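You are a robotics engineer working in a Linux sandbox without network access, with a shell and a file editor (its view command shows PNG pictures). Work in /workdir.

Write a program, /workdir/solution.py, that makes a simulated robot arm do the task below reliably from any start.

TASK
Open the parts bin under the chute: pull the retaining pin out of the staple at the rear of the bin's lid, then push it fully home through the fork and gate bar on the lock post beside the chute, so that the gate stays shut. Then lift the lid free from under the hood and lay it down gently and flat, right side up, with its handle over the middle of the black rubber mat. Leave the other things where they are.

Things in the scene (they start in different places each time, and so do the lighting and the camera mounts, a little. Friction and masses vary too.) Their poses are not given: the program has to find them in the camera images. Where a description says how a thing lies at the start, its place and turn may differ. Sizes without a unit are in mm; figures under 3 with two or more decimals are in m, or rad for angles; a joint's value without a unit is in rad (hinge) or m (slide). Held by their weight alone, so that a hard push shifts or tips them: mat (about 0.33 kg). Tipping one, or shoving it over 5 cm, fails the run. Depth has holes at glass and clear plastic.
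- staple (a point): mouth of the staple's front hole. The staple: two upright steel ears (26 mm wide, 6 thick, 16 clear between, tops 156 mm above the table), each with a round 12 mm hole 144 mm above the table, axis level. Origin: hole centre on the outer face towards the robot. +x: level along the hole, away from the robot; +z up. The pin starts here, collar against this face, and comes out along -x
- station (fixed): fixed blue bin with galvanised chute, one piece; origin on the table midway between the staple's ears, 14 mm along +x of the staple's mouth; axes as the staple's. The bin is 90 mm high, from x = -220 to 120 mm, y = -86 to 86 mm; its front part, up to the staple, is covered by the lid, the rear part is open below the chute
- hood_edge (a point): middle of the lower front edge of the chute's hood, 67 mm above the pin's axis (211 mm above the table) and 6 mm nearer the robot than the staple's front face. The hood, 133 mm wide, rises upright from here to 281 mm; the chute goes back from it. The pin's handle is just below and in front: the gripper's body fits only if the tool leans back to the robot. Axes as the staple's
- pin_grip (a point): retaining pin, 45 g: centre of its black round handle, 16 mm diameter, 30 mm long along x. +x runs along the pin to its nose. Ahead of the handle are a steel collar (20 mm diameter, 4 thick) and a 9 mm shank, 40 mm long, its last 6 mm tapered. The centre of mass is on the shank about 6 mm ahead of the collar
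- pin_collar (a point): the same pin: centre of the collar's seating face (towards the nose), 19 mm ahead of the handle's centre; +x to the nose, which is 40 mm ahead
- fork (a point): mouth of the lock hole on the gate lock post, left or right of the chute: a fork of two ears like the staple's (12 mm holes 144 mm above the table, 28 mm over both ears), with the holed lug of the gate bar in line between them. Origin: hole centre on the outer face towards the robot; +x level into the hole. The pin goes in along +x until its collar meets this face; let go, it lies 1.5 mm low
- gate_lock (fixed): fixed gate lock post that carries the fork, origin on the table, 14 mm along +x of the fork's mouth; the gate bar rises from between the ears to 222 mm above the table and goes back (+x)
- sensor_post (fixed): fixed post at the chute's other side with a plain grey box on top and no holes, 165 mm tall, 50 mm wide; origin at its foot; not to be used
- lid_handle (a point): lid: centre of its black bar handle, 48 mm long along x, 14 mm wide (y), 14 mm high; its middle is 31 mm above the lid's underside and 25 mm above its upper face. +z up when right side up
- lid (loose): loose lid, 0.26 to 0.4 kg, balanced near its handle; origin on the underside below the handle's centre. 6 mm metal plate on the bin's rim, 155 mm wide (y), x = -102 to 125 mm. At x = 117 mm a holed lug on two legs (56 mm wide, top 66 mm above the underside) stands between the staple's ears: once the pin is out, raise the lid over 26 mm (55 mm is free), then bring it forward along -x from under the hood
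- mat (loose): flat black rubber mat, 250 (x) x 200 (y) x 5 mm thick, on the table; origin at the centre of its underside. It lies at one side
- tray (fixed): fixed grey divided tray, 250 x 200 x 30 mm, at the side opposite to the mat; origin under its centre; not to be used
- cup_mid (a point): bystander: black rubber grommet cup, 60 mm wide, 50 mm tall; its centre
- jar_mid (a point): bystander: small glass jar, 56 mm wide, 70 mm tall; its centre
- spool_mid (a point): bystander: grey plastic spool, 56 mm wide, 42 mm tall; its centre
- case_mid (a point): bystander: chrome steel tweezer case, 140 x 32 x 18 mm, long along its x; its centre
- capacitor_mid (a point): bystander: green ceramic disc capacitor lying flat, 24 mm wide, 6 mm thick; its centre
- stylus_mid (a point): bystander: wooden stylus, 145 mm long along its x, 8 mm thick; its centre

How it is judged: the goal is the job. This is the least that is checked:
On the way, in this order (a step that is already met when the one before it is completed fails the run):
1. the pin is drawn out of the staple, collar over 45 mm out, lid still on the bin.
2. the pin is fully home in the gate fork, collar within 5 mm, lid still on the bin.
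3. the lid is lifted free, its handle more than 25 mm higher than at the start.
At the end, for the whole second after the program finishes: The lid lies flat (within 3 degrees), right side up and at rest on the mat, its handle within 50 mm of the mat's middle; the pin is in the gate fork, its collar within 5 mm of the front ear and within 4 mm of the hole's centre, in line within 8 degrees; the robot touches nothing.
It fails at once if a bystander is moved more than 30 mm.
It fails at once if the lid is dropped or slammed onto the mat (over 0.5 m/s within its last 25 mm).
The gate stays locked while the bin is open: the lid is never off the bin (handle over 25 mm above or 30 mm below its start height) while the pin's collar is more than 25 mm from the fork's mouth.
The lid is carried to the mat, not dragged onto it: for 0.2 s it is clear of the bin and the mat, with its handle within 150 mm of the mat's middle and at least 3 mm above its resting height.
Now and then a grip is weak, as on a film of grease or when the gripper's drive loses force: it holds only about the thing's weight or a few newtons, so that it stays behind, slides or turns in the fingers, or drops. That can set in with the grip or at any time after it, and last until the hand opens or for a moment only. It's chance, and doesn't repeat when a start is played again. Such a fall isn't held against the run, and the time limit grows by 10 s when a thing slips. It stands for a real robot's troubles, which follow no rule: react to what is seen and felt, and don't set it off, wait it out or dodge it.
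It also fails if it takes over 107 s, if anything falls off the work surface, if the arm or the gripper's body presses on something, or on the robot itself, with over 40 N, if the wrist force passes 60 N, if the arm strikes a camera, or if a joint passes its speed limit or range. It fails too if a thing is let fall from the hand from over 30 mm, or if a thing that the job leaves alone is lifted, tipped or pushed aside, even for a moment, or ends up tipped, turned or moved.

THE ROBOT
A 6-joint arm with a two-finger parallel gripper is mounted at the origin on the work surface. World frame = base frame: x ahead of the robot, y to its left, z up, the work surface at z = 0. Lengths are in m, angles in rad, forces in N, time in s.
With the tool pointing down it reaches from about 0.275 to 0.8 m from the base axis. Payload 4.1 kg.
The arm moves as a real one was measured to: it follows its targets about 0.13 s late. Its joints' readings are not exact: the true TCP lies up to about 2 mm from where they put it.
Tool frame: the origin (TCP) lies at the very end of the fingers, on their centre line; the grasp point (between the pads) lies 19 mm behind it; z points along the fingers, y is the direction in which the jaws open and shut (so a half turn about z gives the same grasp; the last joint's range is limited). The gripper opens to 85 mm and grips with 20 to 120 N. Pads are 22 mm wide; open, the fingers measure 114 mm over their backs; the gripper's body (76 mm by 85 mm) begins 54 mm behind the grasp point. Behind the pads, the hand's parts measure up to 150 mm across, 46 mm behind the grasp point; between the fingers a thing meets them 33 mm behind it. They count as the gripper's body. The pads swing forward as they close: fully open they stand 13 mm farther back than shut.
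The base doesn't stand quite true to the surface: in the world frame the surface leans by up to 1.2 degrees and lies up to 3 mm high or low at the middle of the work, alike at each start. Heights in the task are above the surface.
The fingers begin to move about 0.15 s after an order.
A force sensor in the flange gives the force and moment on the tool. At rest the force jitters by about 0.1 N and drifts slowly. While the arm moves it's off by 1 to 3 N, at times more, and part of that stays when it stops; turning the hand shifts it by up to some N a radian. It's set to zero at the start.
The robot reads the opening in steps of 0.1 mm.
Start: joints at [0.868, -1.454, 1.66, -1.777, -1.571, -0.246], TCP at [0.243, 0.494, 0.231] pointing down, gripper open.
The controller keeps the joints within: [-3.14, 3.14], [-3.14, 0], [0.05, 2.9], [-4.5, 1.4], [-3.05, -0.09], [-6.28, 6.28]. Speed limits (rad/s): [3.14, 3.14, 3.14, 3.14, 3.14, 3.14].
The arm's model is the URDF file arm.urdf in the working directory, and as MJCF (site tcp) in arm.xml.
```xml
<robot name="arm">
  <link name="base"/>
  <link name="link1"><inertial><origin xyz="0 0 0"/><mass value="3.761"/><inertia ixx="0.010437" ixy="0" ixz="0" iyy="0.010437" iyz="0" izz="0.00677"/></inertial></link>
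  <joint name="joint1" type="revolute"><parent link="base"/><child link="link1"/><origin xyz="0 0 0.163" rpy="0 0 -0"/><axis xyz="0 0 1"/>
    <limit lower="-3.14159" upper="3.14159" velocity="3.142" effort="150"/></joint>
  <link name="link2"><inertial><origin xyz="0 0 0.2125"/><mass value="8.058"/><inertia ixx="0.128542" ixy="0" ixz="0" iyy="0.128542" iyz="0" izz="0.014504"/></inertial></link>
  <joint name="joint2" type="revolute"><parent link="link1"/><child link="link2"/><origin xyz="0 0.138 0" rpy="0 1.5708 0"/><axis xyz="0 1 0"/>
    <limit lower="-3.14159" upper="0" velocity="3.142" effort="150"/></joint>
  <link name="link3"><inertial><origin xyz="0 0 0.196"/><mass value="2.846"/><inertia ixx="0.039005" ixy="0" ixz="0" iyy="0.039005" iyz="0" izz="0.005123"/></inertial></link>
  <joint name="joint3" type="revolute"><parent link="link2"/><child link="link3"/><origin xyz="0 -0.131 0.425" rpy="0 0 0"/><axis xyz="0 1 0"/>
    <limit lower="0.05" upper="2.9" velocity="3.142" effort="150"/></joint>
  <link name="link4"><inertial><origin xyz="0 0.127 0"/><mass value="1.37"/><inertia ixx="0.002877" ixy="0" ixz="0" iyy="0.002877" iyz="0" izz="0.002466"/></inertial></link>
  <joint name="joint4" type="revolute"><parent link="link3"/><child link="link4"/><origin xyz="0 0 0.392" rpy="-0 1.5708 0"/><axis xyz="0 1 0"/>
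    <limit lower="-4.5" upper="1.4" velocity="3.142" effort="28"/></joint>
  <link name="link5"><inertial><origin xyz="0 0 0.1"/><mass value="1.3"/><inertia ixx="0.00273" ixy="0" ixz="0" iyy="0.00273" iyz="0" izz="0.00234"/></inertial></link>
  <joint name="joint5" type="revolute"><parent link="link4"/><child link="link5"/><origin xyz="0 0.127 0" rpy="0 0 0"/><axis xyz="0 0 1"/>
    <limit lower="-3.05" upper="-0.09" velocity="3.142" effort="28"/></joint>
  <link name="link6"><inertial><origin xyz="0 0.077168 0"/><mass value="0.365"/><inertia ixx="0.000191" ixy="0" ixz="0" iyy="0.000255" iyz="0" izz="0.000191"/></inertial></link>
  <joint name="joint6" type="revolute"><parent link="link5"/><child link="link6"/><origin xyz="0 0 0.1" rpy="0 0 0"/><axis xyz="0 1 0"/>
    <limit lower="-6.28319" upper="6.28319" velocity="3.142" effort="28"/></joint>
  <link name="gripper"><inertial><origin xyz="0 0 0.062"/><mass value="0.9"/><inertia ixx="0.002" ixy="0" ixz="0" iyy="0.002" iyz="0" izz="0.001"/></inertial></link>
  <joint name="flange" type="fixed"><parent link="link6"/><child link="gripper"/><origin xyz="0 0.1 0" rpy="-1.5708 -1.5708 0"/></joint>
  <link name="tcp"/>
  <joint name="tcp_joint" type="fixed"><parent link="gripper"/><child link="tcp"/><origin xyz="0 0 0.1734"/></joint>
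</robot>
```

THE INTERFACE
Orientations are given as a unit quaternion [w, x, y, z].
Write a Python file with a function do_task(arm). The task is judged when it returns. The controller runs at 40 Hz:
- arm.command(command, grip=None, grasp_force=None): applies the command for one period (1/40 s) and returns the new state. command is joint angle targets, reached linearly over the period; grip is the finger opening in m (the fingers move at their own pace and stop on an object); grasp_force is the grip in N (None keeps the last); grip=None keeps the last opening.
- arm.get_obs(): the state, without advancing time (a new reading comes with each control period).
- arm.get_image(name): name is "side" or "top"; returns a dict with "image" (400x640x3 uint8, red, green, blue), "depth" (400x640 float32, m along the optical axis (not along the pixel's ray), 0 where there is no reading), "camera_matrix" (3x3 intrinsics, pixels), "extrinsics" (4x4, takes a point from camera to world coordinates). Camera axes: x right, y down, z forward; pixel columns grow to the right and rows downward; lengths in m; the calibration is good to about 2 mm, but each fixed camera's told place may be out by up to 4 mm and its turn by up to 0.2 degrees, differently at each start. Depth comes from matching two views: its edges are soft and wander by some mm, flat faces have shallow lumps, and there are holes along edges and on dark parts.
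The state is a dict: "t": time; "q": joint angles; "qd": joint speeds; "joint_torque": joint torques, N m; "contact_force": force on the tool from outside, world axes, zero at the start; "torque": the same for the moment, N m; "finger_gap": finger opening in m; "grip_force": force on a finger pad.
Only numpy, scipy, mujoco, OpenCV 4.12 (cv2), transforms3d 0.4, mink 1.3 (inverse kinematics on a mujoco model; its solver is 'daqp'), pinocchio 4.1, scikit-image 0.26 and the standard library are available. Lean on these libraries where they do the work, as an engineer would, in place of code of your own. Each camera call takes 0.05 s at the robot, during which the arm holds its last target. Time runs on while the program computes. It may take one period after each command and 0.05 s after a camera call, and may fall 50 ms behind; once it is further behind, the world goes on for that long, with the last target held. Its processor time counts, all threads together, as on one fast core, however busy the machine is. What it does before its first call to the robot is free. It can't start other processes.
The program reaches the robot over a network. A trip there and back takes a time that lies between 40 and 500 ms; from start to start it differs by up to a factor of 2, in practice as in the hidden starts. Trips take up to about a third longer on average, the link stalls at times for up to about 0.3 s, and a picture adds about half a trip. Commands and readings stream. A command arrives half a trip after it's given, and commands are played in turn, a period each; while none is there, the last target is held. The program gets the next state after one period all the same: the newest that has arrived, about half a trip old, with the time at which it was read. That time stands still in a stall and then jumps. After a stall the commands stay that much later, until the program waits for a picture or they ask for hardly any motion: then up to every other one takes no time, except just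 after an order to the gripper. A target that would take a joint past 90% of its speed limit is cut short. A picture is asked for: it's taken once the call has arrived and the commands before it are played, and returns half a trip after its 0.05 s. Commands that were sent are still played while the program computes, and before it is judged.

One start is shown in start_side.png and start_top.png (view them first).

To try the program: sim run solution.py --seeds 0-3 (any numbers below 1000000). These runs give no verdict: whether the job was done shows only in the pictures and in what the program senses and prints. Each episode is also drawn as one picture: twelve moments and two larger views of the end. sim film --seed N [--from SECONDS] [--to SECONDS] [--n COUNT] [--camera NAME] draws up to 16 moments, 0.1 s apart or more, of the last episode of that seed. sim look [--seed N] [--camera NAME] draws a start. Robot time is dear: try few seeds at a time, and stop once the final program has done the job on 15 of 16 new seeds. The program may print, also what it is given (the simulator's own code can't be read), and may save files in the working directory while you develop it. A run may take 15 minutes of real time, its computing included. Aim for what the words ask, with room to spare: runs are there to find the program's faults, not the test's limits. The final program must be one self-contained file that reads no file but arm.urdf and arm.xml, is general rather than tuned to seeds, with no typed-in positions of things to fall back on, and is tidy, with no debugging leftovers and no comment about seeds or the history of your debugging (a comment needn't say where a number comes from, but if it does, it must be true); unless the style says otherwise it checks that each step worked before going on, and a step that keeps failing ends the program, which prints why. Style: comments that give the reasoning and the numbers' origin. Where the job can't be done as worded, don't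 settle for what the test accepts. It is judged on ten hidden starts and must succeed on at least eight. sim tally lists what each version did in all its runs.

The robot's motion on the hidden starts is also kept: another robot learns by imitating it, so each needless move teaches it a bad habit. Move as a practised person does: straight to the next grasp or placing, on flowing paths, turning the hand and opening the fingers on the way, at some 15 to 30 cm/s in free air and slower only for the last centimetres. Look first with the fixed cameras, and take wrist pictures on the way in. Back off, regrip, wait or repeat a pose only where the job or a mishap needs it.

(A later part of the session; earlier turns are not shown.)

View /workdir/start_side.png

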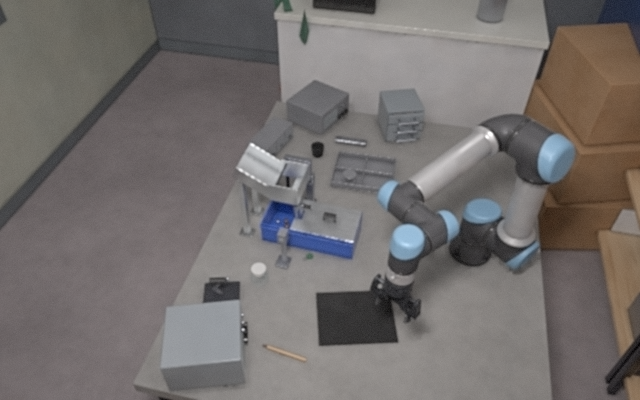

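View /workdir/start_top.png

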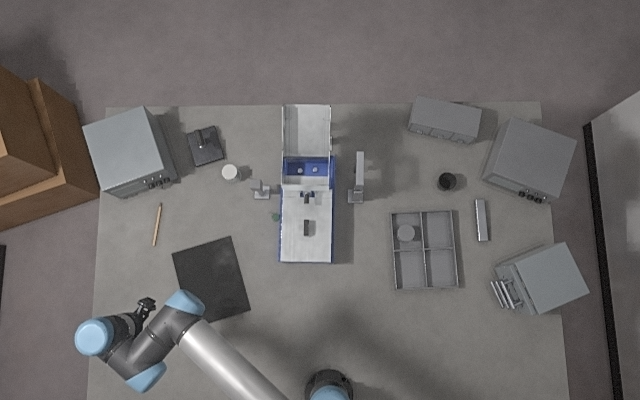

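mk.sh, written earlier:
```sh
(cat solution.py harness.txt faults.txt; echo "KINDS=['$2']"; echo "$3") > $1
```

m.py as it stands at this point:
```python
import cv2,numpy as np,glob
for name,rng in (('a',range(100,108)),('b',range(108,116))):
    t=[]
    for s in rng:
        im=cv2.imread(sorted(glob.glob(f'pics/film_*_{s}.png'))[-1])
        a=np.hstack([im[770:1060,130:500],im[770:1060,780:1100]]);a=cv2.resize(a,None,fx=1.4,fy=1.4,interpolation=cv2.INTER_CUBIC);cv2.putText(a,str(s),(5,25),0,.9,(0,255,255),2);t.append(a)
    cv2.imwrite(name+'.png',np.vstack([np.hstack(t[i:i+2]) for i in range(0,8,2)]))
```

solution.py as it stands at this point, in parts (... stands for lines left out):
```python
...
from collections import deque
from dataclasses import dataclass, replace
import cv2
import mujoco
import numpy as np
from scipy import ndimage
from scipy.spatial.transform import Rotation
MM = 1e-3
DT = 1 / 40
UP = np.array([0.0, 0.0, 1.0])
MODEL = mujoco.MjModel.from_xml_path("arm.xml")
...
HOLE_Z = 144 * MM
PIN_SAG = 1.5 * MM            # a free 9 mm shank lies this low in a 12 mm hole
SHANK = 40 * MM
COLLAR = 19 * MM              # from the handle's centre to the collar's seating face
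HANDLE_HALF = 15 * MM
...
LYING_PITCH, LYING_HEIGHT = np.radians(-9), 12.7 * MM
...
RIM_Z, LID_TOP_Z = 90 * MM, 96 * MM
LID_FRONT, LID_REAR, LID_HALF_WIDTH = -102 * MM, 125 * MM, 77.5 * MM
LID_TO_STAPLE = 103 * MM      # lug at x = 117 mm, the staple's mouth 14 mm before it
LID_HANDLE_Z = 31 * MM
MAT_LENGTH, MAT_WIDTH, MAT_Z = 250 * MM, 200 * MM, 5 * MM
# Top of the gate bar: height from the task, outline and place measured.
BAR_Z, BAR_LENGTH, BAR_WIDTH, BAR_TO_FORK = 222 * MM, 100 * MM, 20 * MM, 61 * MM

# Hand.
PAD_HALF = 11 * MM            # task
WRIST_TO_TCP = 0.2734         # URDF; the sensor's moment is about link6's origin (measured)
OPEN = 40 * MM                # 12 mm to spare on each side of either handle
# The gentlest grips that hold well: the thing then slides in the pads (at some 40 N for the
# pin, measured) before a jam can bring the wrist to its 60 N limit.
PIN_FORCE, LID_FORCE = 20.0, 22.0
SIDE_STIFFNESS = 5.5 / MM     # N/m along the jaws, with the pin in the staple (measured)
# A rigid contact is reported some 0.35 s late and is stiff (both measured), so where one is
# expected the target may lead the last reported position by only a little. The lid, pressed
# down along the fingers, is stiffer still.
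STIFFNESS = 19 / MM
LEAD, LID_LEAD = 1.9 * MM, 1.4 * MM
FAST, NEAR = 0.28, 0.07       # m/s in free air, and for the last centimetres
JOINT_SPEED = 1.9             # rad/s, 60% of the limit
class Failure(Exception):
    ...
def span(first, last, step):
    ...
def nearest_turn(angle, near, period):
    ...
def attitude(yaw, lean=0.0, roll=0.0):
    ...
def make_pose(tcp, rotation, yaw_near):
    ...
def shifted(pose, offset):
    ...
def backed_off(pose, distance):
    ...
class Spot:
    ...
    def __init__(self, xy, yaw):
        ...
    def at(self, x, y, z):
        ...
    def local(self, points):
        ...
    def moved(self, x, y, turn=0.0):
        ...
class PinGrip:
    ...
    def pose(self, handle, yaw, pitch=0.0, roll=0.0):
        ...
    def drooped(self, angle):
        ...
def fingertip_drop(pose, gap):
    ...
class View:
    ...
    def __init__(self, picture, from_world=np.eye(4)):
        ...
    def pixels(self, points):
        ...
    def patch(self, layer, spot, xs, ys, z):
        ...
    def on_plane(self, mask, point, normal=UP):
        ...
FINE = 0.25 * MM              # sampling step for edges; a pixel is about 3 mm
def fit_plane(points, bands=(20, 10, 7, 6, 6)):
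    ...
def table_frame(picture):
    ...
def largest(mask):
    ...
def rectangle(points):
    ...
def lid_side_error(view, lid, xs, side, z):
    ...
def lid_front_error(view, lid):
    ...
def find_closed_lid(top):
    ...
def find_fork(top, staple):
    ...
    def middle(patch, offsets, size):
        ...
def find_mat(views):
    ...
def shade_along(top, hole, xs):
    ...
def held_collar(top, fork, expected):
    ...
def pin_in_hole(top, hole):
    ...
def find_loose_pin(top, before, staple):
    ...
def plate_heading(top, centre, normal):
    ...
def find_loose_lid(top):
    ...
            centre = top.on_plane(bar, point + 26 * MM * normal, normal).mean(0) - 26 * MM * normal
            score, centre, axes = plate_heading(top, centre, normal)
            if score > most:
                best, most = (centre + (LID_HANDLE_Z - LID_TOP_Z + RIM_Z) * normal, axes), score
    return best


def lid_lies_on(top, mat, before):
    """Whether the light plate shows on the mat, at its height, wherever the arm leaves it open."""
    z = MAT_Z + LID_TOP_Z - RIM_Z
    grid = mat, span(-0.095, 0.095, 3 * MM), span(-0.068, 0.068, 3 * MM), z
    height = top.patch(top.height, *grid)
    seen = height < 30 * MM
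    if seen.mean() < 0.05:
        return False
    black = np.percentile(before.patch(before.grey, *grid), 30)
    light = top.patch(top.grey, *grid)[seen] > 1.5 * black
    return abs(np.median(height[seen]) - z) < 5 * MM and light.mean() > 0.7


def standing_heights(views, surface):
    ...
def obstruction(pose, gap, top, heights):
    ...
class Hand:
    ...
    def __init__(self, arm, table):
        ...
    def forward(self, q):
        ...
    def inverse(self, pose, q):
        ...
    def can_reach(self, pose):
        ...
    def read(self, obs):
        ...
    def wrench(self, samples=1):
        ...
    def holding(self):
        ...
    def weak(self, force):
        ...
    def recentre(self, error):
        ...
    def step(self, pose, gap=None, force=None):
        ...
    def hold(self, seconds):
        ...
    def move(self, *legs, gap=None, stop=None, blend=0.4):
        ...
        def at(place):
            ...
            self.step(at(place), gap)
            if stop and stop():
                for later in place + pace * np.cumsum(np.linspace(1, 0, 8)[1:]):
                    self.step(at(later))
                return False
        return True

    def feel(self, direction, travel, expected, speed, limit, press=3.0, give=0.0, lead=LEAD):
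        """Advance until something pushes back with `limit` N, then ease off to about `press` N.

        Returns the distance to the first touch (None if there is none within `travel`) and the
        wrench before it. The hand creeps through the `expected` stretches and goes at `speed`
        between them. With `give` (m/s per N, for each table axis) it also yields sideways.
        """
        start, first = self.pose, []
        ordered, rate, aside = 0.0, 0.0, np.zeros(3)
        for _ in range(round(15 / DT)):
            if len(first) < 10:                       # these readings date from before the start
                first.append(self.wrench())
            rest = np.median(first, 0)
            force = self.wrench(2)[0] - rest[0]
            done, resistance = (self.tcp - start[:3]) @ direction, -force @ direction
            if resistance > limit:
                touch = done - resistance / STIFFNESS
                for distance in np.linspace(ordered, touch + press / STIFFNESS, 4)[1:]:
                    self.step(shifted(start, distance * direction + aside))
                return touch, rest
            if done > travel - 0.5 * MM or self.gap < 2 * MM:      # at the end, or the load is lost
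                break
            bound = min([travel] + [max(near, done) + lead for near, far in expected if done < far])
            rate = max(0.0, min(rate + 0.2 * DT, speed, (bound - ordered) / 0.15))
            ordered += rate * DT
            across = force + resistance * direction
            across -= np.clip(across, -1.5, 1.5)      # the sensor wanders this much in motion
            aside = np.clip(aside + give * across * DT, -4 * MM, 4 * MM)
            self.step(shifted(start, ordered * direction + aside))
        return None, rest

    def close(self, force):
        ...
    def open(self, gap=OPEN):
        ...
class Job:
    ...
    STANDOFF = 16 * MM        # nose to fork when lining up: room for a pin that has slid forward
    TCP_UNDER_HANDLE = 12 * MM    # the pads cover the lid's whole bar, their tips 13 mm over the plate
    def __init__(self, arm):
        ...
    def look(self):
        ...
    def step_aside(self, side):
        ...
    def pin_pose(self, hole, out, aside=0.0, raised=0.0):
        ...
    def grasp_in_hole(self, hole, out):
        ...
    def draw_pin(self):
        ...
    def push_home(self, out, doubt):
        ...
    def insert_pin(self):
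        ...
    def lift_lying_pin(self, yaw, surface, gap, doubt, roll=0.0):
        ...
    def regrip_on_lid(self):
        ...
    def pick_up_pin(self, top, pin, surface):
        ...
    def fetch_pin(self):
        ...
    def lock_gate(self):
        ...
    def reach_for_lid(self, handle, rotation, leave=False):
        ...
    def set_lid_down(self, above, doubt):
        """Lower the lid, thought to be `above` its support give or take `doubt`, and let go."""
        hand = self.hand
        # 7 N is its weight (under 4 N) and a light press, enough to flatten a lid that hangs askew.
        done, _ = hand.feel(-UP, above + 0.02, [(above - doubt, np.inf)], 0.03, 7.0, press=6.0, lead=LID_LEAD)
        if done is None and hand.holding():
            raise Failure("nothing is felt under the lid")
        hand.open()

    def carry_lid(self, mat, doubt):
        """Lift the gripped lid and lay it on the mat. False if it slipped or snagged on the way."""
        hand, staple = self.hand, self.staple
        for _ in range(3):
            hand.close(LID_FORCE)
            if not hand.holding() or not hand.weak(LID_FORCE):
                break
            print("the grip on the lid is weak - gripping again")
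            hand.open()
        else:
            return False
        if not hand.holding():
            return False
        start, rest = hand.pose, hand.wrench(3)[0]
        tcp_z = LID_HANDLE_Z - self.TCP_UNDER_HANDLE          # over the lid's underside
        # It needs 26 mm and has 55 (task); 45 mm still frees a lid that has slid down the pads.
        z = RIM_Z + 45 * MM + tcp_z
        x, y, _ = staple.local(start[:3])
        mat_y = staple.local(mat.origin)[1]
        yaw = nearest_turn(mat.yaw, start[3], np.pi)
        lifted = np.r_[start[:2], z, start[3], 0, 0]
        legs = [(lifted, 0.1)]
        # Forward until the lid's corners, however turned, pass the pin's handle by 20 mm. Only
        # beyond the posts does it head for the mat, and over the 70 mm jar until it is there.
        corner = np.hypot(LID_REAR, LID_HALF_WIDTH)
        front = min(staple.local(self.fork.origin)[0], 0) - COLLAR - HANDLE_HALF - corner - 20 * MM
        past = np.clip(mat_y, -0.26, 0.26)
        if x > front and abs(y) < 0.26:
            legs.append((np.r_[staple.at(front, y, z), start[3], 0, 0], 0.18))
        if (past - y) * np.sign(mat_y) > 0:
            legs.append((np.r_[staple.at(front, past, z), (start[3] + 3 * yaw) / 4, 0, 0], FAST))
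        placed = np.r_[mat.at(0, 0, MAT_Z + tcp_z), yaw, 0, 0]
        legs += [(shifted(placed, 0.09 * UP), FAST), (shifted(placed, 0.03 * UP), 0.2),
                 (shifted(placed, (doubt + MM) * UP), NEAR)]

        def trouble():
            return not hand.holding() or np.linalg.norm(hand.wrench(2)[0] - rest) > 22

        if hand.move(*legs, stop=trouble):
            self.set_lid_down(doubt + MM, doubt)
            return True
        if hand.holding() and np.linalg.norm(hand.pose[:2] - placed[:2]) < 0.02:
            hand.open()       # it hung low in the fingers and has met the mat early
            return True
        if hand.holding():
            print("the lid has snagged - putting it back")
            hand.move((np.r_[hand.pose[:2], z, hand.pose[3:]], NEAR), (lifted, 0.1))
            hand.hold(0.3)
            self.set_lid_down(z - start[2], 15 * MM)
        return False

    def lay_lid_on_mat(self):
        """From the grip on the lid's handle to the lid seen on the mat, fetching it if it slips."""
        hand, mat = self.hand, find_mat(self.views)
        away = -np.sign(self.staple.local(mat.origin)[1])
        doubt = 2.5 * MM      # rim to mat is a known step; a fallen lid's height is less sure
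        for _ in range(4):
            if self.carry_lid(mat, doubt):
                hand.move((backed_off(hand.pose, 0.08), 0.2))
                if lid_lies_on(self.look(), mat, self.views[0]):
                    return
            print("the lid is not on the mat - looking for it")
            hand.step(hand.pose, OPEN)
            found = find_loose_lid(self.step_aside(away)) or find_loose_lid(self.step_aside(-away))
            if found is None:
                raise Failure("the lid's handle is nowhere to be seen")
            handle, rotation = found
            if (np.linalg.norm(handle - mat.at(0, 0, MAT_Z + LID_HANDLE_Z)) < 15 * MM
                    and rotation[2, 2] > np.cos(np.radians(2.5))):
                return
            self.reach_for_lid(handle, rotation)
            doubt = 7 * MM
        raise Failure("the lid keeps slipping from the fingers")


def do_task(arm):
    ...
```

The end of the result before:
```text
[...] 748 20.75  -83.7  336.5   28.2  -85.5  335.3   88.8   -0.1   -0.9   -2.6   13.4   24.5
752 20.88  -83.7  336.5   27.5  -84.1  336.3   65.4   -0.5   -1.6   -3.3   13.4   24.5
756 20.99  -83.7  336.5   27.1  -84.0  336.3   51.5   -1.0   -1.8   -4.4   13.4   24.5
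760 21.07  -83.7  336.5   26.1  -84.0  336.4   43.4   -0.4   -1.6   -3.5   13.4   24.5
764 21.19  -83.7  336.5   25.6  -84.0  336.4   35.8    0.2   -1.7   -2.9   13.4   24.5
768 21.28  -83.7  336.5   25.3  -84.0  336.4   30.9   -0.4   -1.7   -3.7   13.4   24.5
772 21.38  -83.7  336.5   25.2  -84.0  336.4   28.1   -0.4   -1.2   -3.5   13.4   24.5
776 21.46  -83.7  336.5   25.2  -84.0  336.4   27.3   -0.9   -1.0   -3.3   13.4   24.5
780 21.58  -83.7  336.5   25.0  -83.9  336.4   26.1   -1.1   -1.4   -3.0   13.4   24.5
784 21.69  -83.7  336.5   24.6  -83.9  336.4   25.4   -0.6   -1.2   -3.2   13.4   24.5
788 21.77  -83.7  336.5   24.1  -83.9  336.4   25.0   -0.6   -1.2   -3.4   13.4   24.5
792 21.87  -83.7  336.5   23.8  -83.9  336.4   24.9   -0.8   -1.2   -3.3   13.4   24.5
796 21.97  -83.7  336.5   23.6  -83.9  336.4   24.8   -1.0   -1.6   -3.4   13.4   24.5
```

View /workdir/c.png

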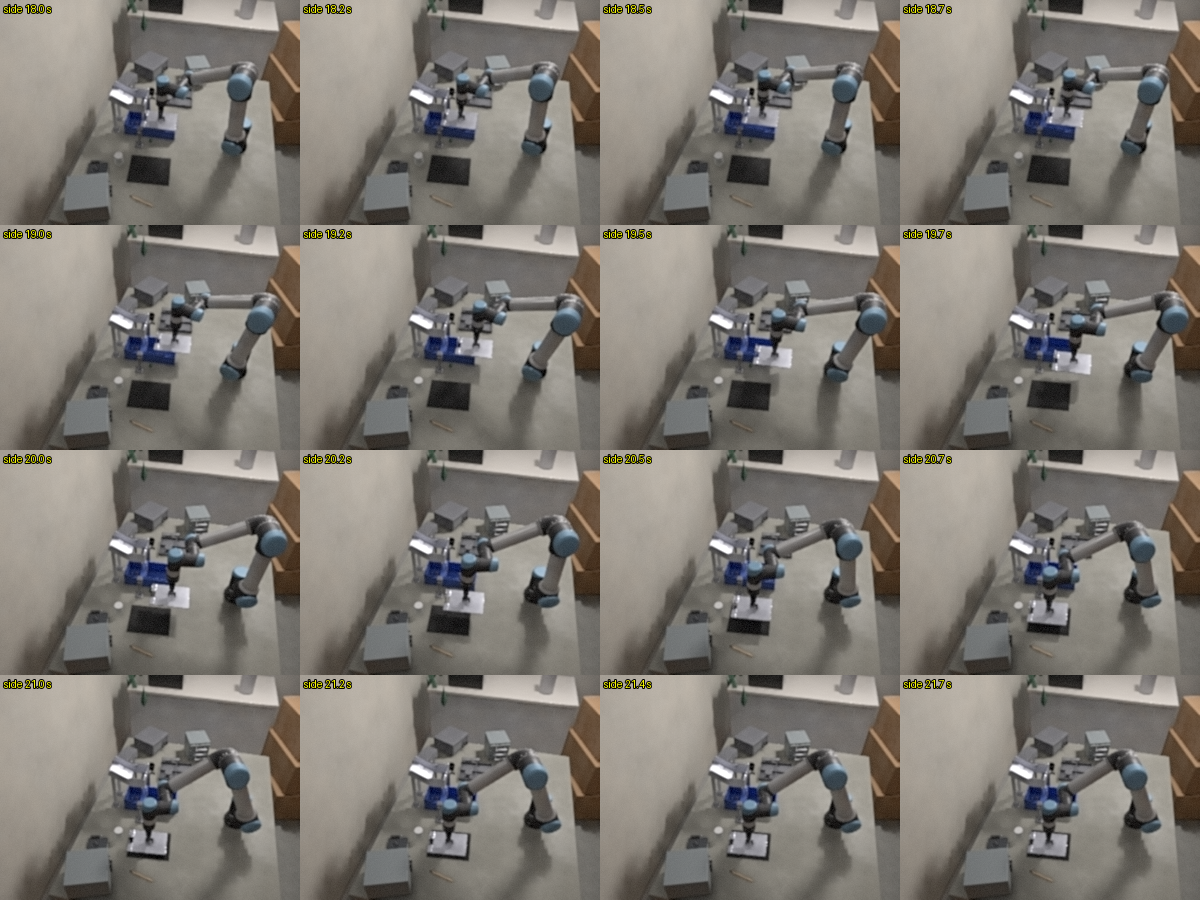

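```bash
cd /workdir; cat > t10.py <<'E'
from solution import *
import pickle,glob
r=[]
for k in sorted(glob.glob('data/r*.pk')):
  d=pickle.load(open(k,'rb'));P=[p for i,n,p in d['pics'] if n=='top'];V=[View(p,d['from_world']) for p in (P[0],P[-1])]
  mat=find_mat(V[:1]);p=mat.local(V[1].points.reshape(-1,3));p=p[(abs(p[:,0])<.09)&(abs(p[:,1])<.065)&(p[:,2]<.025)]
  r.append(np.median(p[:,2])*1e3-11);print(k,len(p),round(r[-1],1))
print(np.mean(r),np.std(r))
E
python3 t10.py
```

```text
data/r32814577.pk 562 0.1
data/r33098721.pk 493 -0.6
data/r33167037.pk 371 -1.0
data/r33630179.pk 557 -1.1
data/r33808452.pk 606 1.7
Traceback (most recent call last):
  File "/workdir/t10.py", line 6, in <module>
    mat=find_mat(V[:1]);p=mat.local(V[1].points.reshape(-1,3));p=p[(abs(p[:,0])<.09)&(abs(p[:,1])<.065)&(p[:,2]<.025)]
  File "/workdir/solution.py", line 283, in find_mat
    raise Failure("the mat is not to be seen")
solution.Failure: the mat is not to be seen
```

```bash
cd /workdir; sed -i 's/for p in (P\[0\],P\[-1\])/for p in (P[0],P[-1],P[1],P[2])/; s/find_mat(V\[:1\])/find_mat([V[0]]+V[2:])/' t10.py; python3 t10.py
```

```text
data/r32814577.pk 562 0.1
data/r33098721.pk 493 -0.6
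data/r33167037.pk 371 -1.0
data/r33630179.pk 557 -1.1
data/r33808452.pk 606 1.7
data/r33907997.pk 675 0.6
data/r33982692.pk 655 -1.2
data/r34068816.pk 656 1.0
data/r34233527.pk 600 0.1
data/r34582601.pk 847 -1.2
data/r35052960.pk 658 -0.1
data/r35396255.pk 2035 -0.4
data/r36136559.pk 681 -0.3
data/r36189443.pk 938 0.9
data/r36430686.pk 693 -1.6
data/r36668752.pk 835 -1.0
data/r36788690.pk 843 -0.6
data/r36821144.pk 406 0.4
data/r36902114.pk 825 -0.8
-0.27850778557284367 0.8575480637485708
```

```bash
cd /workdir; cat > e8.py <<'E'
exec(open('ed.py').read())
rep("def lid_lies_on(",'''def held_lid_height(top, mat):
    """Height of the lid's underside over the mat, good to 1 mm (measured); None if it is hidden."""
    x, y, z = mat.local(top.points[top.height < 0.045]).T
    plate = z[(abs(x) < 0.09) & (abs(y) < 0.065)]
    return np.median(plate) - (LID_TOP_Z - RIM_Z) - MAT_Z if len(plate) > 100 else None


def lid_lies_on(''')
rep("def carry_lid(self, mat, doubt):","def carry_lid(self, mat):")
between("        legs += [(shifted(placed, 0.09","        def trouble",'''        hover = 22 * MM       # a lid that had slid down the pads by this much would have left them
        legs += [(shifted(placed, 0.09 * UP), FAST), (shifted(placed, (hover + 12 * MM) * UP), 0.2),
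                 (shifted(placed, hover * UP), NEAR)]

''')
rep('''            self.set_lid_down(doubt + MM, doubt)
''','''            # A slide in the pads cannot be felt, and would bring the lid onto the mat early, at
            # speed and with over 60 N. So look how high it hangs before the last stretch.
            hand.hold(0.1)
            seen = held_lid_height(self.look(), mat)
            if seen is not None and abs(seen - hover) < 2.5 * MM:
                self.set_lid_down(min(seen, hover), 2.5 * MM)
            else:
                print("the lid has moved in the fingers - feeling all the way down")
                self.set_lid_down(hover, hover)
''')
rep("# it hung low in the fingers and has met the mat early","# it hung askew in the fingers and has met the mat early")
rep("        doubt = 2.5 * MM      # rim to mat is a known step; a fallen lid's height is less sure\n","")
rep("self.carry_lid(mat, doubt)","self.carry_lid(mat)")
rep("            doubt = 7 * MM\n","")
rep("expected, speed, limit, press","expected, speed, limit, press")
rep("[(above - doubt, np.inf)], 0.03, 7.0, press=6.0","[(above - doubt, np.inf)], 0.04, 7.0, press=6.0")
rep("for _ in range(round(15 / DT)):","for _ in range(round(20 / DT)):")
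open('solution.py','w').write(s)
E
python3 e8.py; sed -i "s/'lid_lies_on')/'lid_lies_on','held_lid_height')/" harness.txt
(cat solution.py harness.txt; cat <<'E'
_r=Job.reach_for_lid
Job.reach_for_lid=lambda s,h,R,leave=False:_r(s,h+0.008*UP,R,leave)
_c=Job.carry_lid
E
) > f1.py; cat solution.py harness.txt > dev.py
sim run f1.py --seeds 111 >o1 & sim run dev.py --seeds 20-21 > o2; wait; cat o1 o2
```

```text
seed 111: ran (29.69 s, 0.06 s of it while the program computed)
  peaks (forces smoothed over 0.04 s; joint_speed as a share of its limit): {'wrist_N': 24.84, 'joint_speed': 0.42}
  printed:
      [0.0-0.0 #0] recentre[3.4, 3.2, 0.0] -> None
      [0.0-0.0 #0] pin_in_hole -> 1.0
      [4.9-4.9 #158] recentre[-0.2, 3.1, 0.0] -> None
      [0.0-5.2 #0] grasp_in_hole -> True
      [5.2-7.1 #168] draw_pin -> True
      [7.2-7.2 #249] held_collar -> -58.5
      [7.2-14.0 #249] feel(70.0,) -> (58.6, '.')
      [7.2-14.3 #249] push_home -> (np.True_, 143.5)
      [14.8-16.6 #532] reach_for_lid -> None
      [16.6-16.6 #605] pin_in_hole -> -1.3
    the pin is home in the gate fork
      [16.6-16.6 #605] find_mat -> ([499.5, 313.3], 6.7)
      [20.7-20.7 #746] held_lid_height -> 14.7
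    the lid has moved in the fingers - feeling all the way down
      [20.7-26.4 #746] feel(42.0,) -> (13.2, '.')
      [16.6-26.9 #605] carry_lid -> True
      [27.7-27.7 #1002] lid_lies_on -> True
    the lid lies on the mat
    36821144 weak samples 3 (np.float64(4.825), np.float64(26.8833))
seed 111 drawn, picture: /workdir/pics/film_49_111.png
1 run
seed 20: ran (26.38 s, 0.07 s of it while the program computed)
  peaks (forces smoothed over 0.04 s; joint_speed as a share of its limit): {'wrist_N': 27.4, 'joint_speed': 0.4}
  printed:
      [0.0-0.0 #0] recentre[3.1, 1.8, 0.0] -> None
      [0.0-0.0 #0] pin_in_hole -> -0.3
      [0.0-5.1 #0] grasp_in_hole -> True
      [5.1-7.0 #167] draw_pin -> True
      [7.2-7.2 #249] held_collar -> -55.0
      [7.2-13.7 #249] feel(70.0,) -> (58.2, '.')
      [7.2-14.0 #249] push_home -> (np.True_, 140.2)
      [14.5-16.3 #523] reach_for_lid -> None
      [16.4-16.4 #596] pin_in_hole -> -1.8
    the pin is home in the gate fork
      [16.4-16.4 #596] find_mat -> ([400.5, -342.9], -1.4)
      [20.2-20.2 #729] held_lid_height -> 22.6
      [20.2-23.0 #729] feel(42.0,) -> (22.4, '.')
      [16.4-23.5 #596] carry_lid -> True
      [24.3-24.3 #873] lid_lies_on -> True
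    the lid lies on the mat
    36230290 weak samples 3 (np.float64(5.0333), np.float64(23.45))
seed 21: ran (22.77 s, 0.07 s of it while the program computed)
  peaks (forces smoothed over 0.04 s; joint_speed as a share of its limit): {'wrist_N': 30.84, 'joint_speed': 0.52}
  printed:
      [0.0-0.0 #0] recentre[-4.8, -3.0, 0.0] -> None
      [0.0-0.0 #0] pin_in_hole -> 0.7
      [0.0-4.2 #0] grasp_in_hole -> True
      [4.2-6.1 #142] draw_pin -> True
      [6.2-6.2 #222] held_collar -> -57.0
      [6.2-11.2 #222] feel(70.0,) -> (56.2, '.')
      [6.2-11.5 #222] push_home -> (np.True_, 136.0)
      [11.9-13.6 #436] reach_for_lid -> None
      [13.7-13.7 #508] pin_in_hole -> 2.5
    the pin is home in the gate fork
      [13.7-13.7 #508] find_mat -> ([460.2, 370.2], 0.8)
      [17.3-17.3 #640] held_lid_height -> 20.0
      [17.3-19.9 #640] feel(40.0,) -> (21.8, '.')
      [13.7-20.3 #508] carry_lid -> True
      [21.0-21.0 #777] lid_lies_on -> True
    the lid lies on the mat
    36173969 weak samples 0 
seed 20 drawn, picture: /workdir/pics/film_51_20.png
seed 21 drawn, picture: /workdir/pics/film_51_21.png
2 run
```

```bash
cd /workdir; cat > e9.py <<'E'
exec(open('ed.py').read())
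between("# The gentlest grips","PIN_FORCE, LID_FORCE =",'''# Gentle grips are ample for 45 g and 0.4 kg. A jammed pin then slides in the pads at some
# 45 N (measured), short of the wrist's 60 N limit.
''')
rep('''            # A slide in the pads cannot be felt, and would bring the lid onto the mat early, at
            # speed and with over 60 N. So look how high it hangs before the last stretch.''','''            # A short slide in the pads is not reliably felt, and would bring the lid onto the mat
            # early and hard. So look how high it hangs before the last stretch.''')
open('solution.py','w').write(s)
E
python3 e9.py; sim run solution.py --seeds 200-207 | grep -v drawn;  sim run solution.py --seeds 208-215 | grep -v drawn; sed -i 's/range(100,108)/range(200,208)/; s/range(108,116)/range(208,216)/' m.py; python3 m.py
```

View /workdir/a.png

View /workdir/b.png

```text
seed 200: ran (30.69 s, 0.09 s of it while the program computed)
  peaks (forces smoothed over 0.04 s; joint_speed as a share of its limit): {'wrist_N': 30.06, 'joint_speed': 0.48}
  printed:
    the pin is home in the gate fork
    the lid has moved in the fingers - feeling all the way down
    the lid lies on the mat
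seed 201: ran (22.99 s, 0.08 s of it while the program computed)
  peaks (forces smoothed over 0.04 s; joint_speed as a share of its limit): {'wrist_N': 25.05, 'joint_speed': 0.52}
  printed:
    the pin is home in the gate fork
    the lid lies on the mat
seed 202: ran (32.05 s, 0.22 s of it while the program computed)
  peaks (forces smoothed over 0.04 s; joint_speed as a share of its limit): {'wrist_N': 27.36, 'joint_speed': 0.42}
  printed:
    the pin is home in the gate fork
    the lid is not on the mat - looking for it
    the lid lies on the mat
seed 203: ran (25.83 s, 0.08 s of it while the program computed)
  peaks (forces smoothed over 0.04 s; joint_speed as a share of its limit): {'wrist_N': 28.31, 'joint_speed': 0.53}
  printed:
    the pin is home in the gate fork
    the lid lies on the mat
seed 204: ran (22.92 s, 0.06 s of it while the program computed)
  peaks (forces smoothed over 0.04 s; joint_speed as a share of its limit): {'wrist_N': 29.64, 'joint_speed': 0.5}
  printed:
    the pin is home in the gate fork
    the lid lies on the mat
seed 205: ran (23.33 s, 0.07 s of it while the program computed)
  peaks (forces smoothed over 0.04 s; joint_speed as a share of its limit): {'wrist_N': 24.69, 'joint_speed': 0.5}
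  printed:
    the pin is home in the gate fork
    the lid lies on the mat
seed 206: ran (26.09 s, 0.07 s of it while the program computed)
  peaks (forces smoothed over 0.04 s; joint_speed as a share of its limit): {'wrist_N': 50.35, 'joint_speed': 0.47}
  printed:
    the pin is home in the gate fork
    the lid lies on the mat
seed 207: ran (23.74 s, 0.08 s of it while the program computed)
  peaks (forces smoothed over 0.04 s; joint_speed as a share of its limit): {'wrist_N': 28.53, 'joint_speed': 0.52}
  printed:
    the pin is home in the gate fork
    the lid lies on the mat
8 run
seed 208: ran (25.07 s, 0.08 s of it while the program computed)
  peaks (forces smoothed over 0.04 s; joint_speed as a share of its limit): {'wrist_N': 25.33, 'joint_speed': 0.44}
  printed:
    the pin is home in the gate fork
    the lid lies on the mat
seed 209: ran (24.82 s, 0.08 s of it while the program computed)
  peaks (forces smoothed over 0.04 s; joint_speed as a share of its limit): {'wrist_N': 39.7, 'joint_speed': 0.5}
  printed:
    the pin is home in the gate fork
    the lid lies on the mat
seed 210: ran (22.71 s, 0.08 s of it while the program computed)
  peaks (forces smoothed over 0.04 s; joint_speed as a share of its limit): {'wrist_N': 28.5, 'joint_speed': 0.41}
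  printed:
    the pin is home in the gate fork
    the lid lies on the mat
seed 211: ran (24.82 s, 0.08 s of it while the program computed)
  peaks (forces smoothed over 0.04 s; joint_speed as a share of its limit): {'wrist_N': 25.77, 'joint_speed': 0.53}
  printed:
    the pin is home in the gate fork
    the lid lies on the mat
seed 212: ran (24.37 s, 0.05 s of it while the program computed)
  peaks (forces smoothed over 0.04 s; joint_speed as a share of its limit): {'wrist_N': 30.72, 'joint_speed': 0.4}
  printed:
    the pin is home in the gate fork
    the lid lies on the mat
seed 213: ran (23.05 s, 0.07 s of it while the program computed)
  peaks (forces smoothed over 0.04 s; joint_speed as a share of its limit): {'wrist_N': 23.78, 'joint_speed': 0.49}
  printed:
    the pin is home in the gate fork
    the lid lies on the mat
seed 214: ran (23.18 s, 0.05 s of it while the program computed)
  peaks (forces smoothed over 0.04 s; joint_speed as a share of its limit): {'wrist_N': 26.61, 'joint_speed': 0.53}
  printed:
    the pin is home in the gate fork
    the lid lies on the mat
seed 215: ran (25.83 s, 0.07 s of it while the program computed)
  peaks (forces smoothed over 0.04 s; joint_speed as a share of its limit): {'wrist_N': 27.66, 'joint_speed': 0.39}
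  printed:
    the pin is home in the gate fork
    the lid lies on the mat
8 run
```

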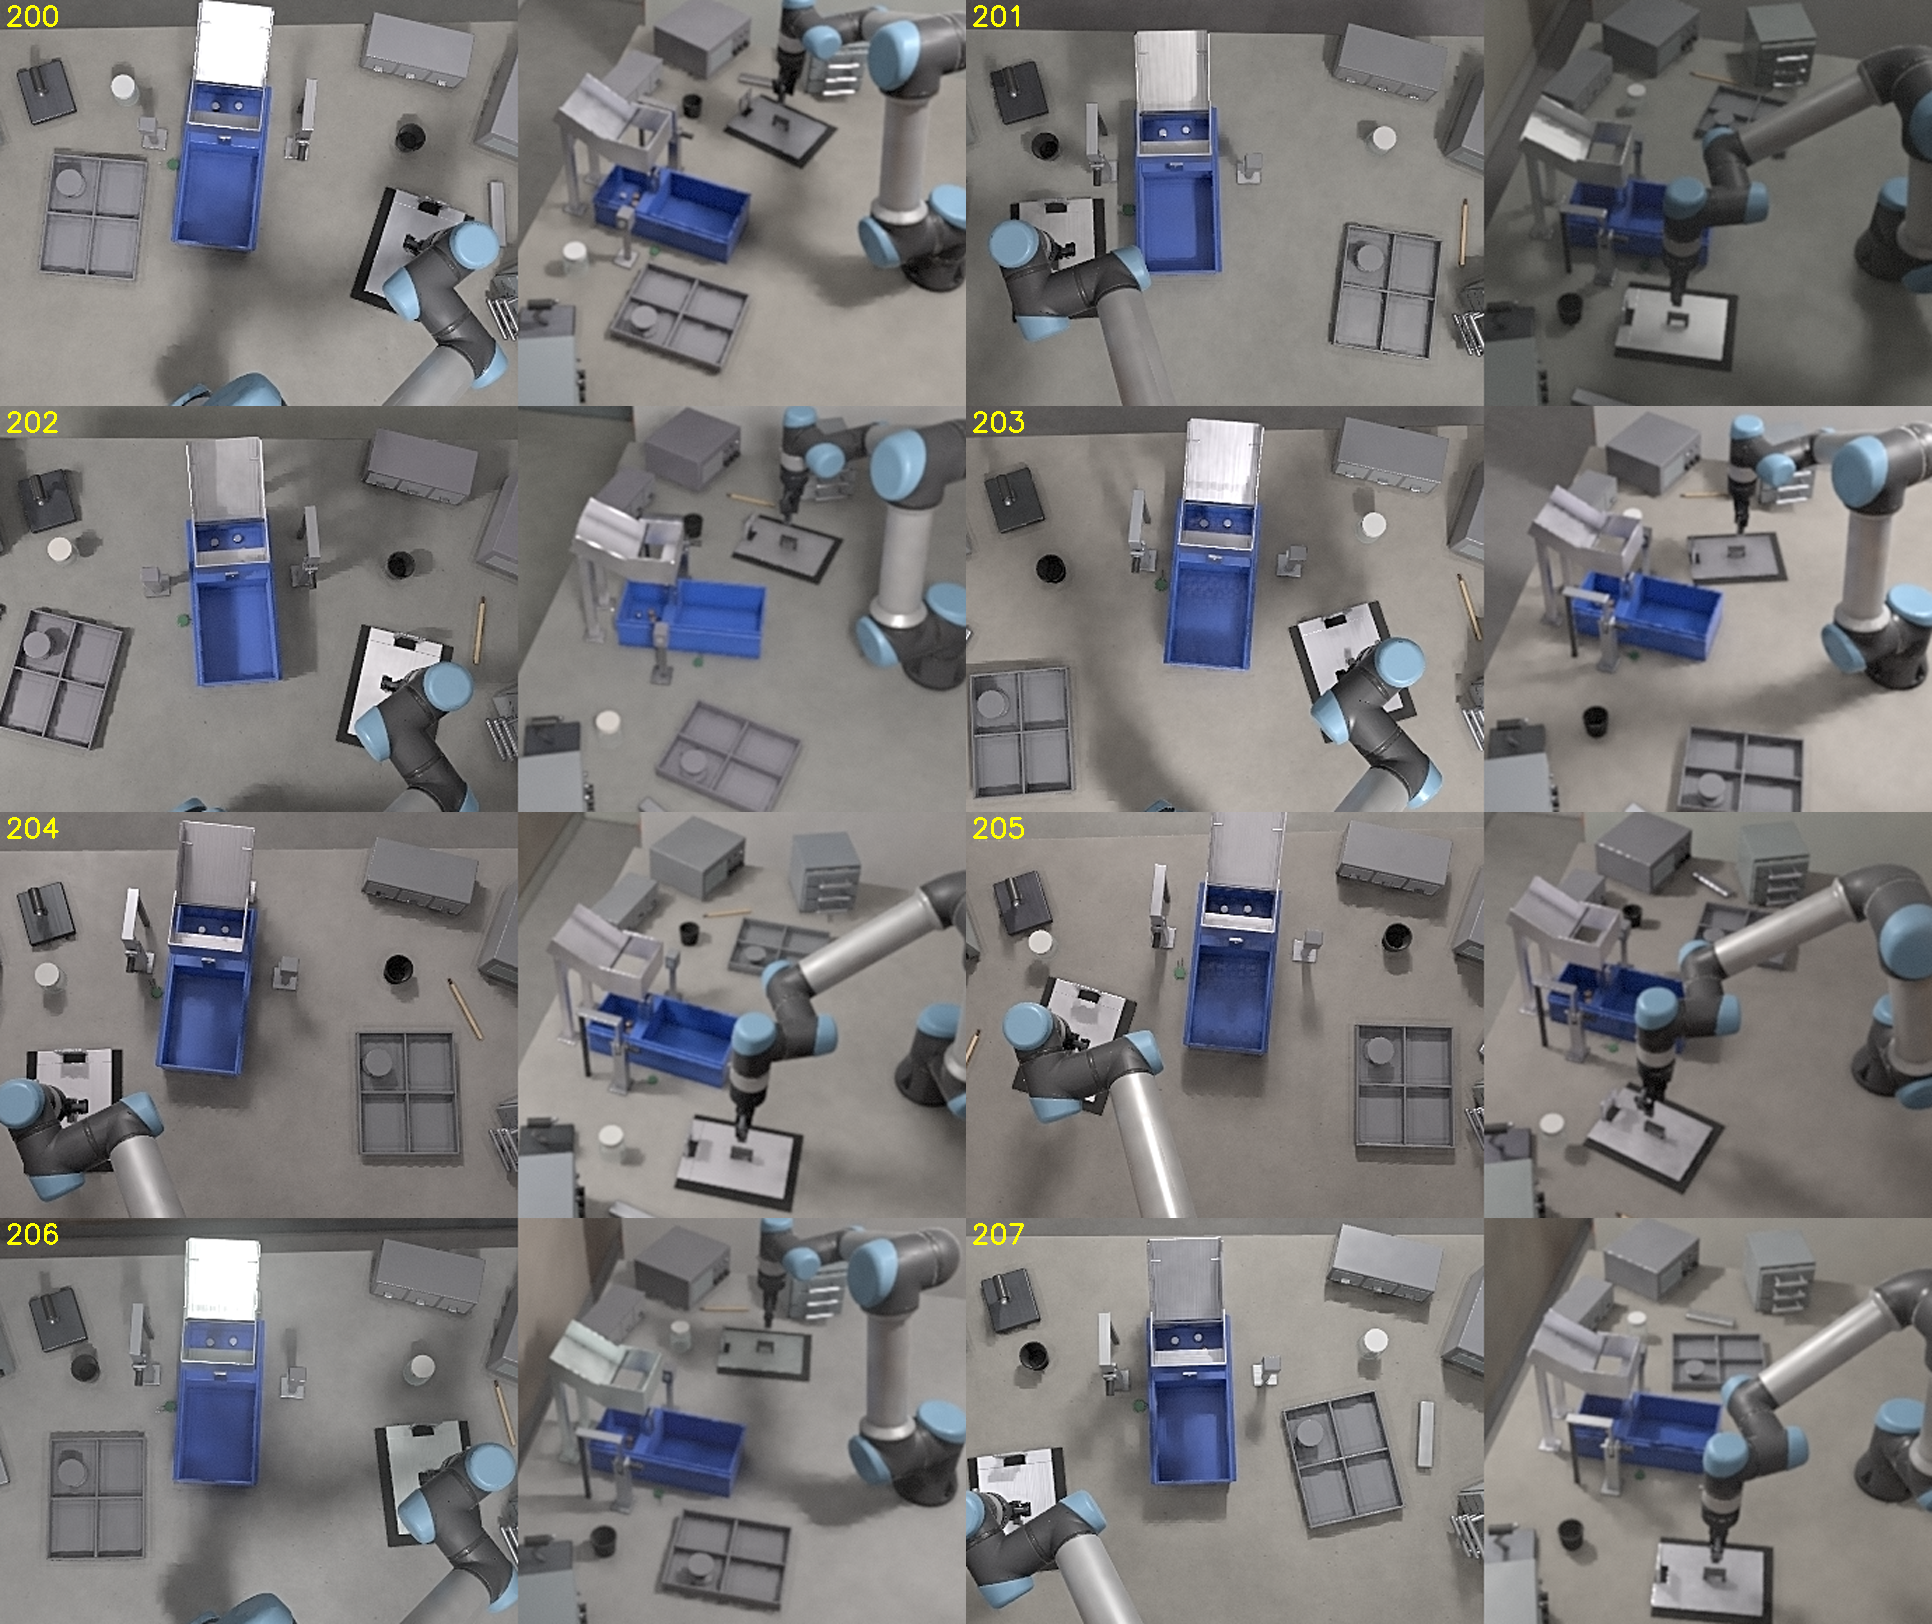

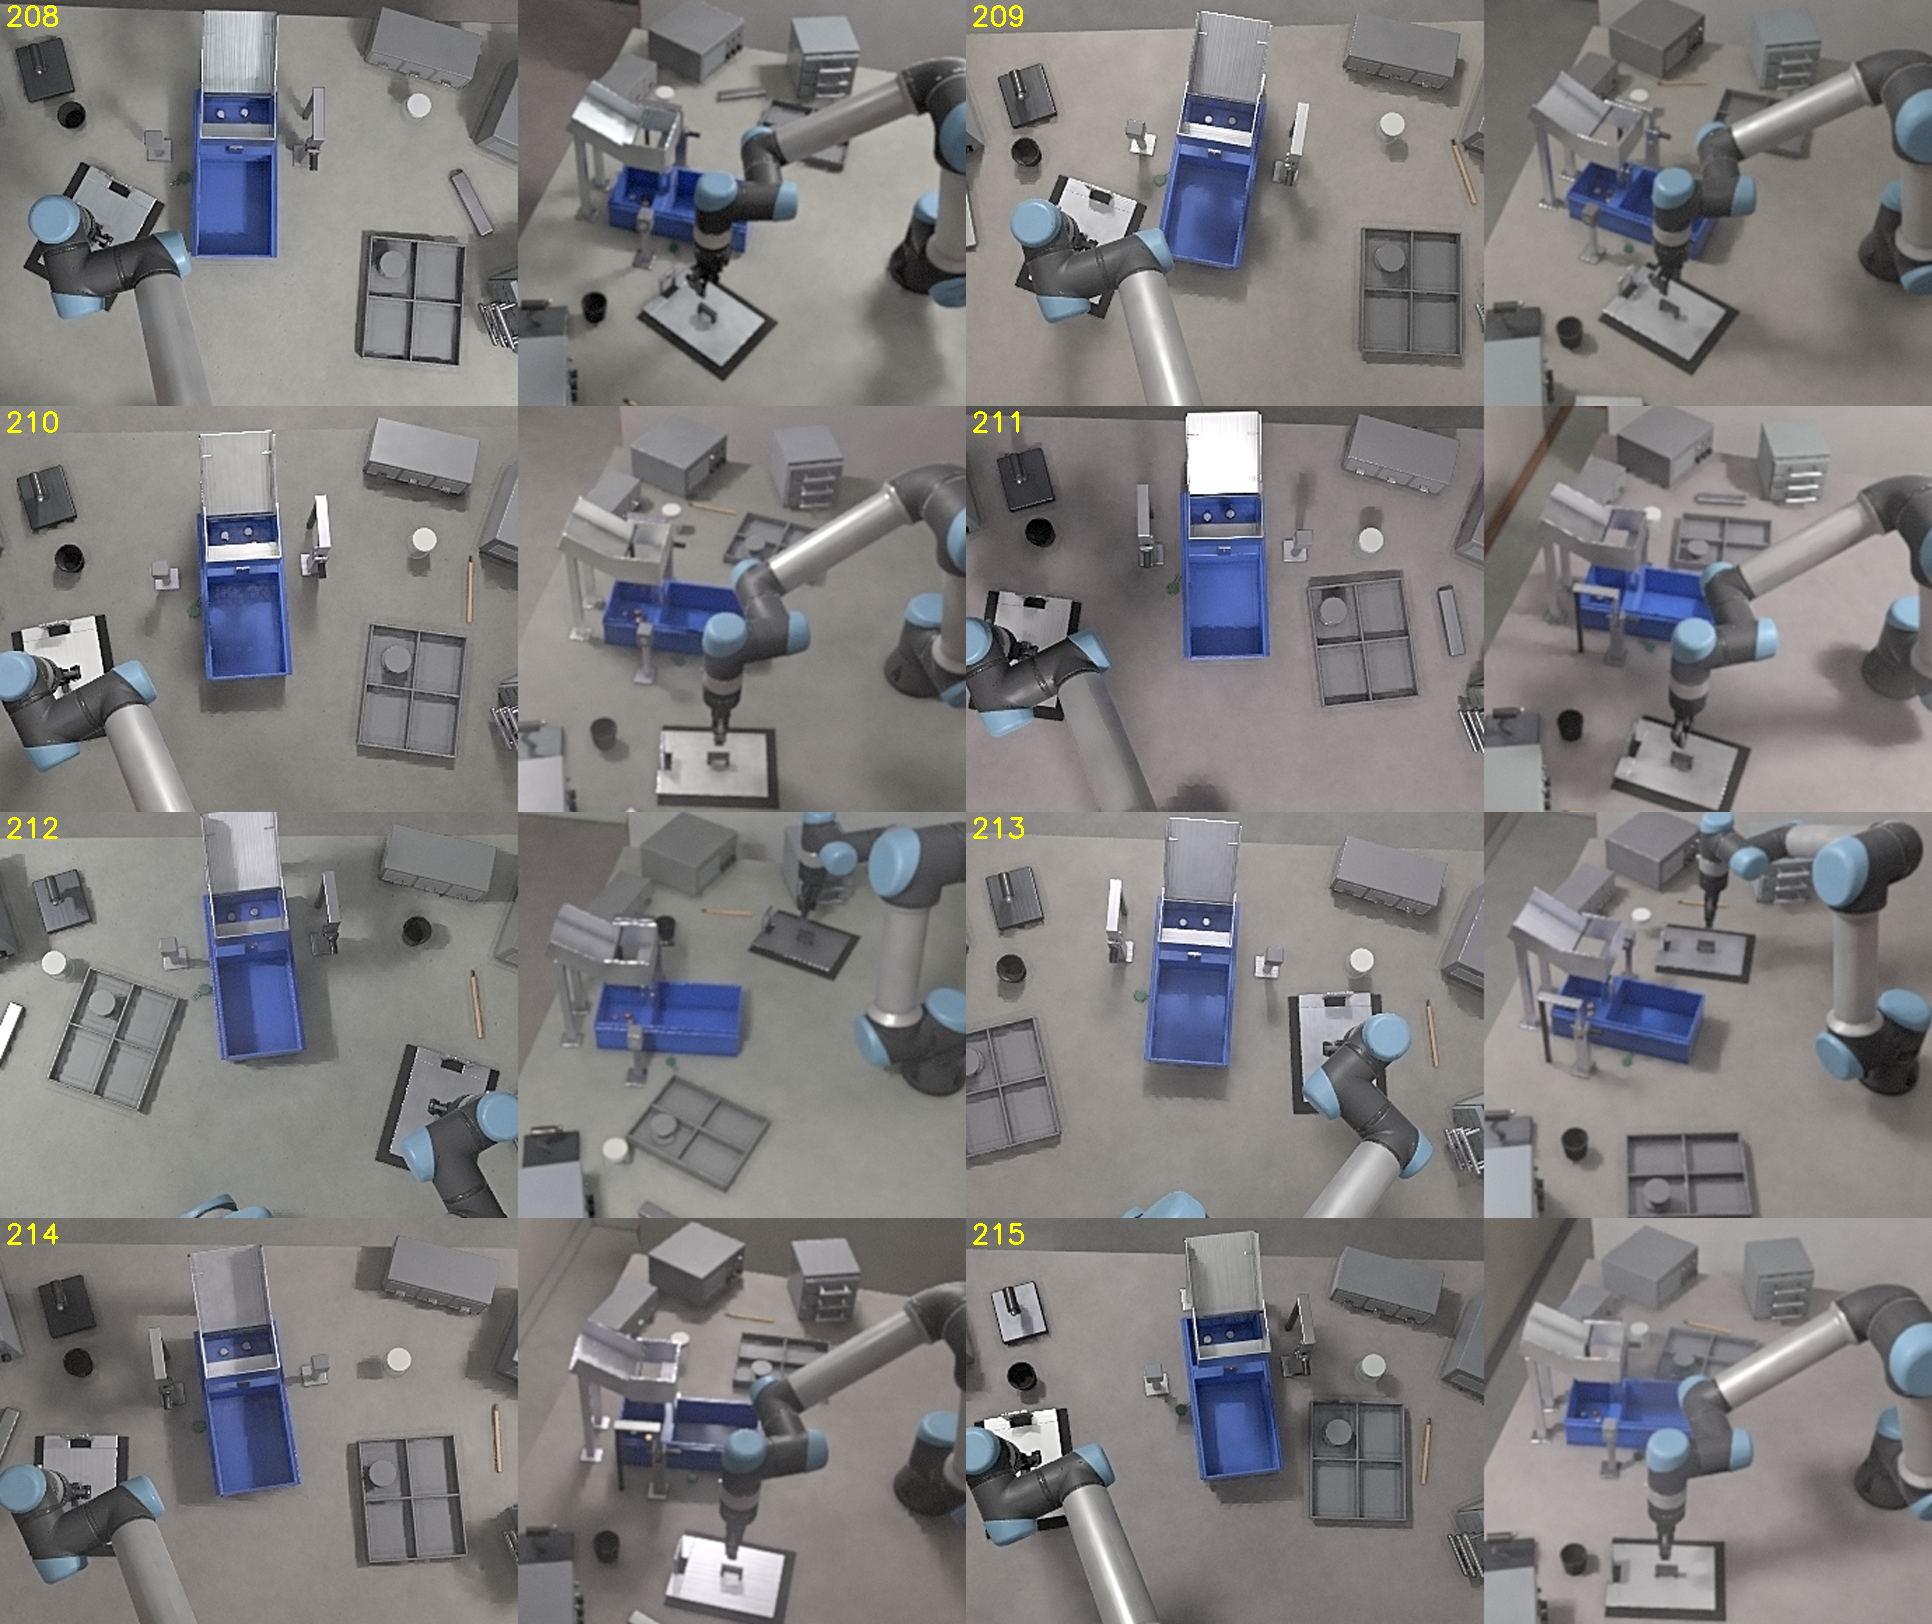

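```bash
cd /workdir; sim film --seed 202 --from 14 --to 26 --n 12 --camera side; cp pics/part_*_202.png c.png; python3 - <<'E'
import re,collections
s=open('solution.py').read()
c=collections.Counter(re.findall(r'[A-Za-z_]\w+',s))
print([n for n in set(re.findall(r'def (\w+)',s)+re.findall(r'\b[A-Z][A-Z_]{2,}\b',s)) if c[n]<2], 'seed' in s, len(s.splitlines()), max(map(len,s.splitlines())))
E
sim tally | tail -8; mkdir -p dev; mv *.txt o? e?.py t*.py f?.py g*.py l.py m.py p*.py v.py z?.png a.png b.png base.py cap.py dev.py ed.py exp1.py mk.sh data dev/; ls
```

View /workdir/c.png

```text
picture: /workdir/pics/part_4_202.png
['URDF', 'BORDER_CONSTANT', 'INTER_LINEAR', 'INTER_CUBIC', 'INTER_NEAREST', 'do_task', 'MORPH_OPEN'] False 993 118
version 20, f3.py: 1 runs, on seeds 14; peak wrist force 32 N, highest fall 100 mm, largest shift of a thing to be left alone 0 mm
version 21, f2.py: 1 runs, on seeds 17; peak wrist force 29 N, highest fall 0 mm, largest shift of a thing to be left alone 0 mm
version 22, f1.py: 1 runs, on seeds 16; peak wrist force 38 N, highest fall 0 mm, largest shift of a thing to be left alone 0 mm
version 23, solution.py: 16 runs, on seeds 100-115; peak wrist force 60 N, highest fall 0 mm, largest shift of a thing to be left alone 0 mm
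version 24, dev.py: 1 runs, on seeds 111; peak wrist force 24 N, highest fall 0 mm, largest shift of a thing to be left alone 0 mm
version 25, dev.py: 2 runs, on seeds 20-21; peak wrist force 31 N, highest fall 0 mm, largest shift of a thing to be left alone 0 mm
version 26, f1.py: 1 runs, on seeds 111; peak wrist force 25 N, highest fall 0 mm, largest shift of a thing to be left alone 0 mm
version 27, solution.py as it stands: 16 runs, on seeds 200-215; peak wrist force 50 N, highest fall 0 mm, largest shift of a thing to be left alone 0 mm
arm.urdf
arm.xml
c.png
dev
pics
solution.py
start_side.png
start_top.png
mv: cannot stat 'ed.py': No such file or directory
```

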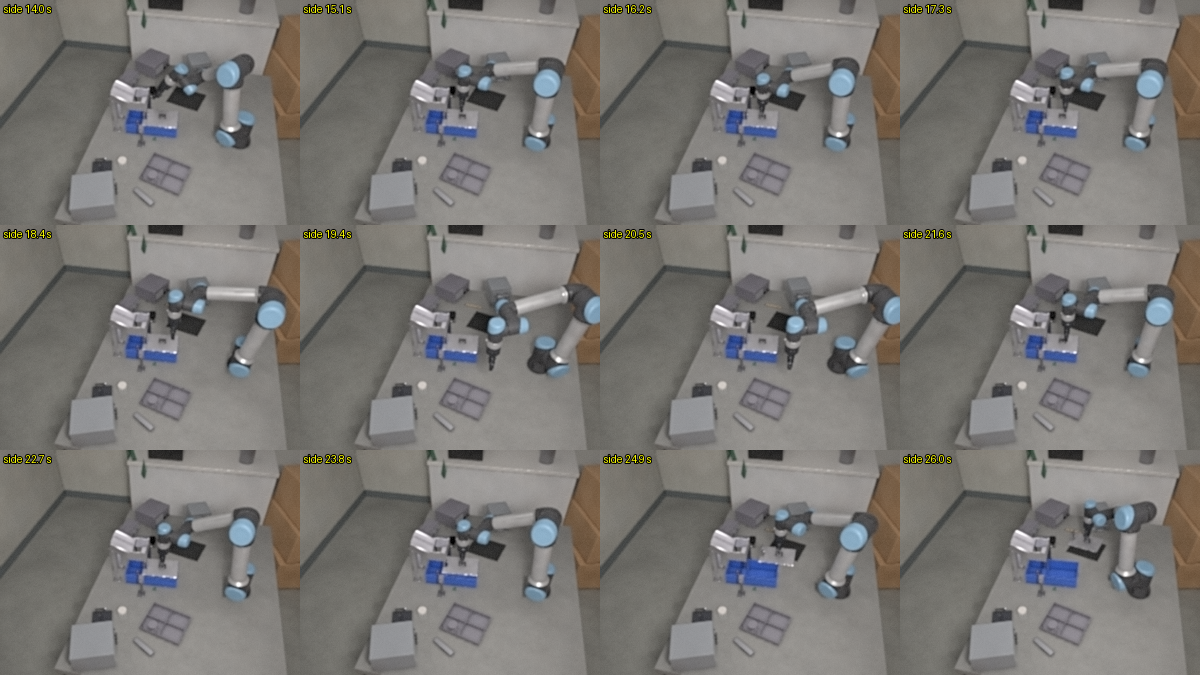

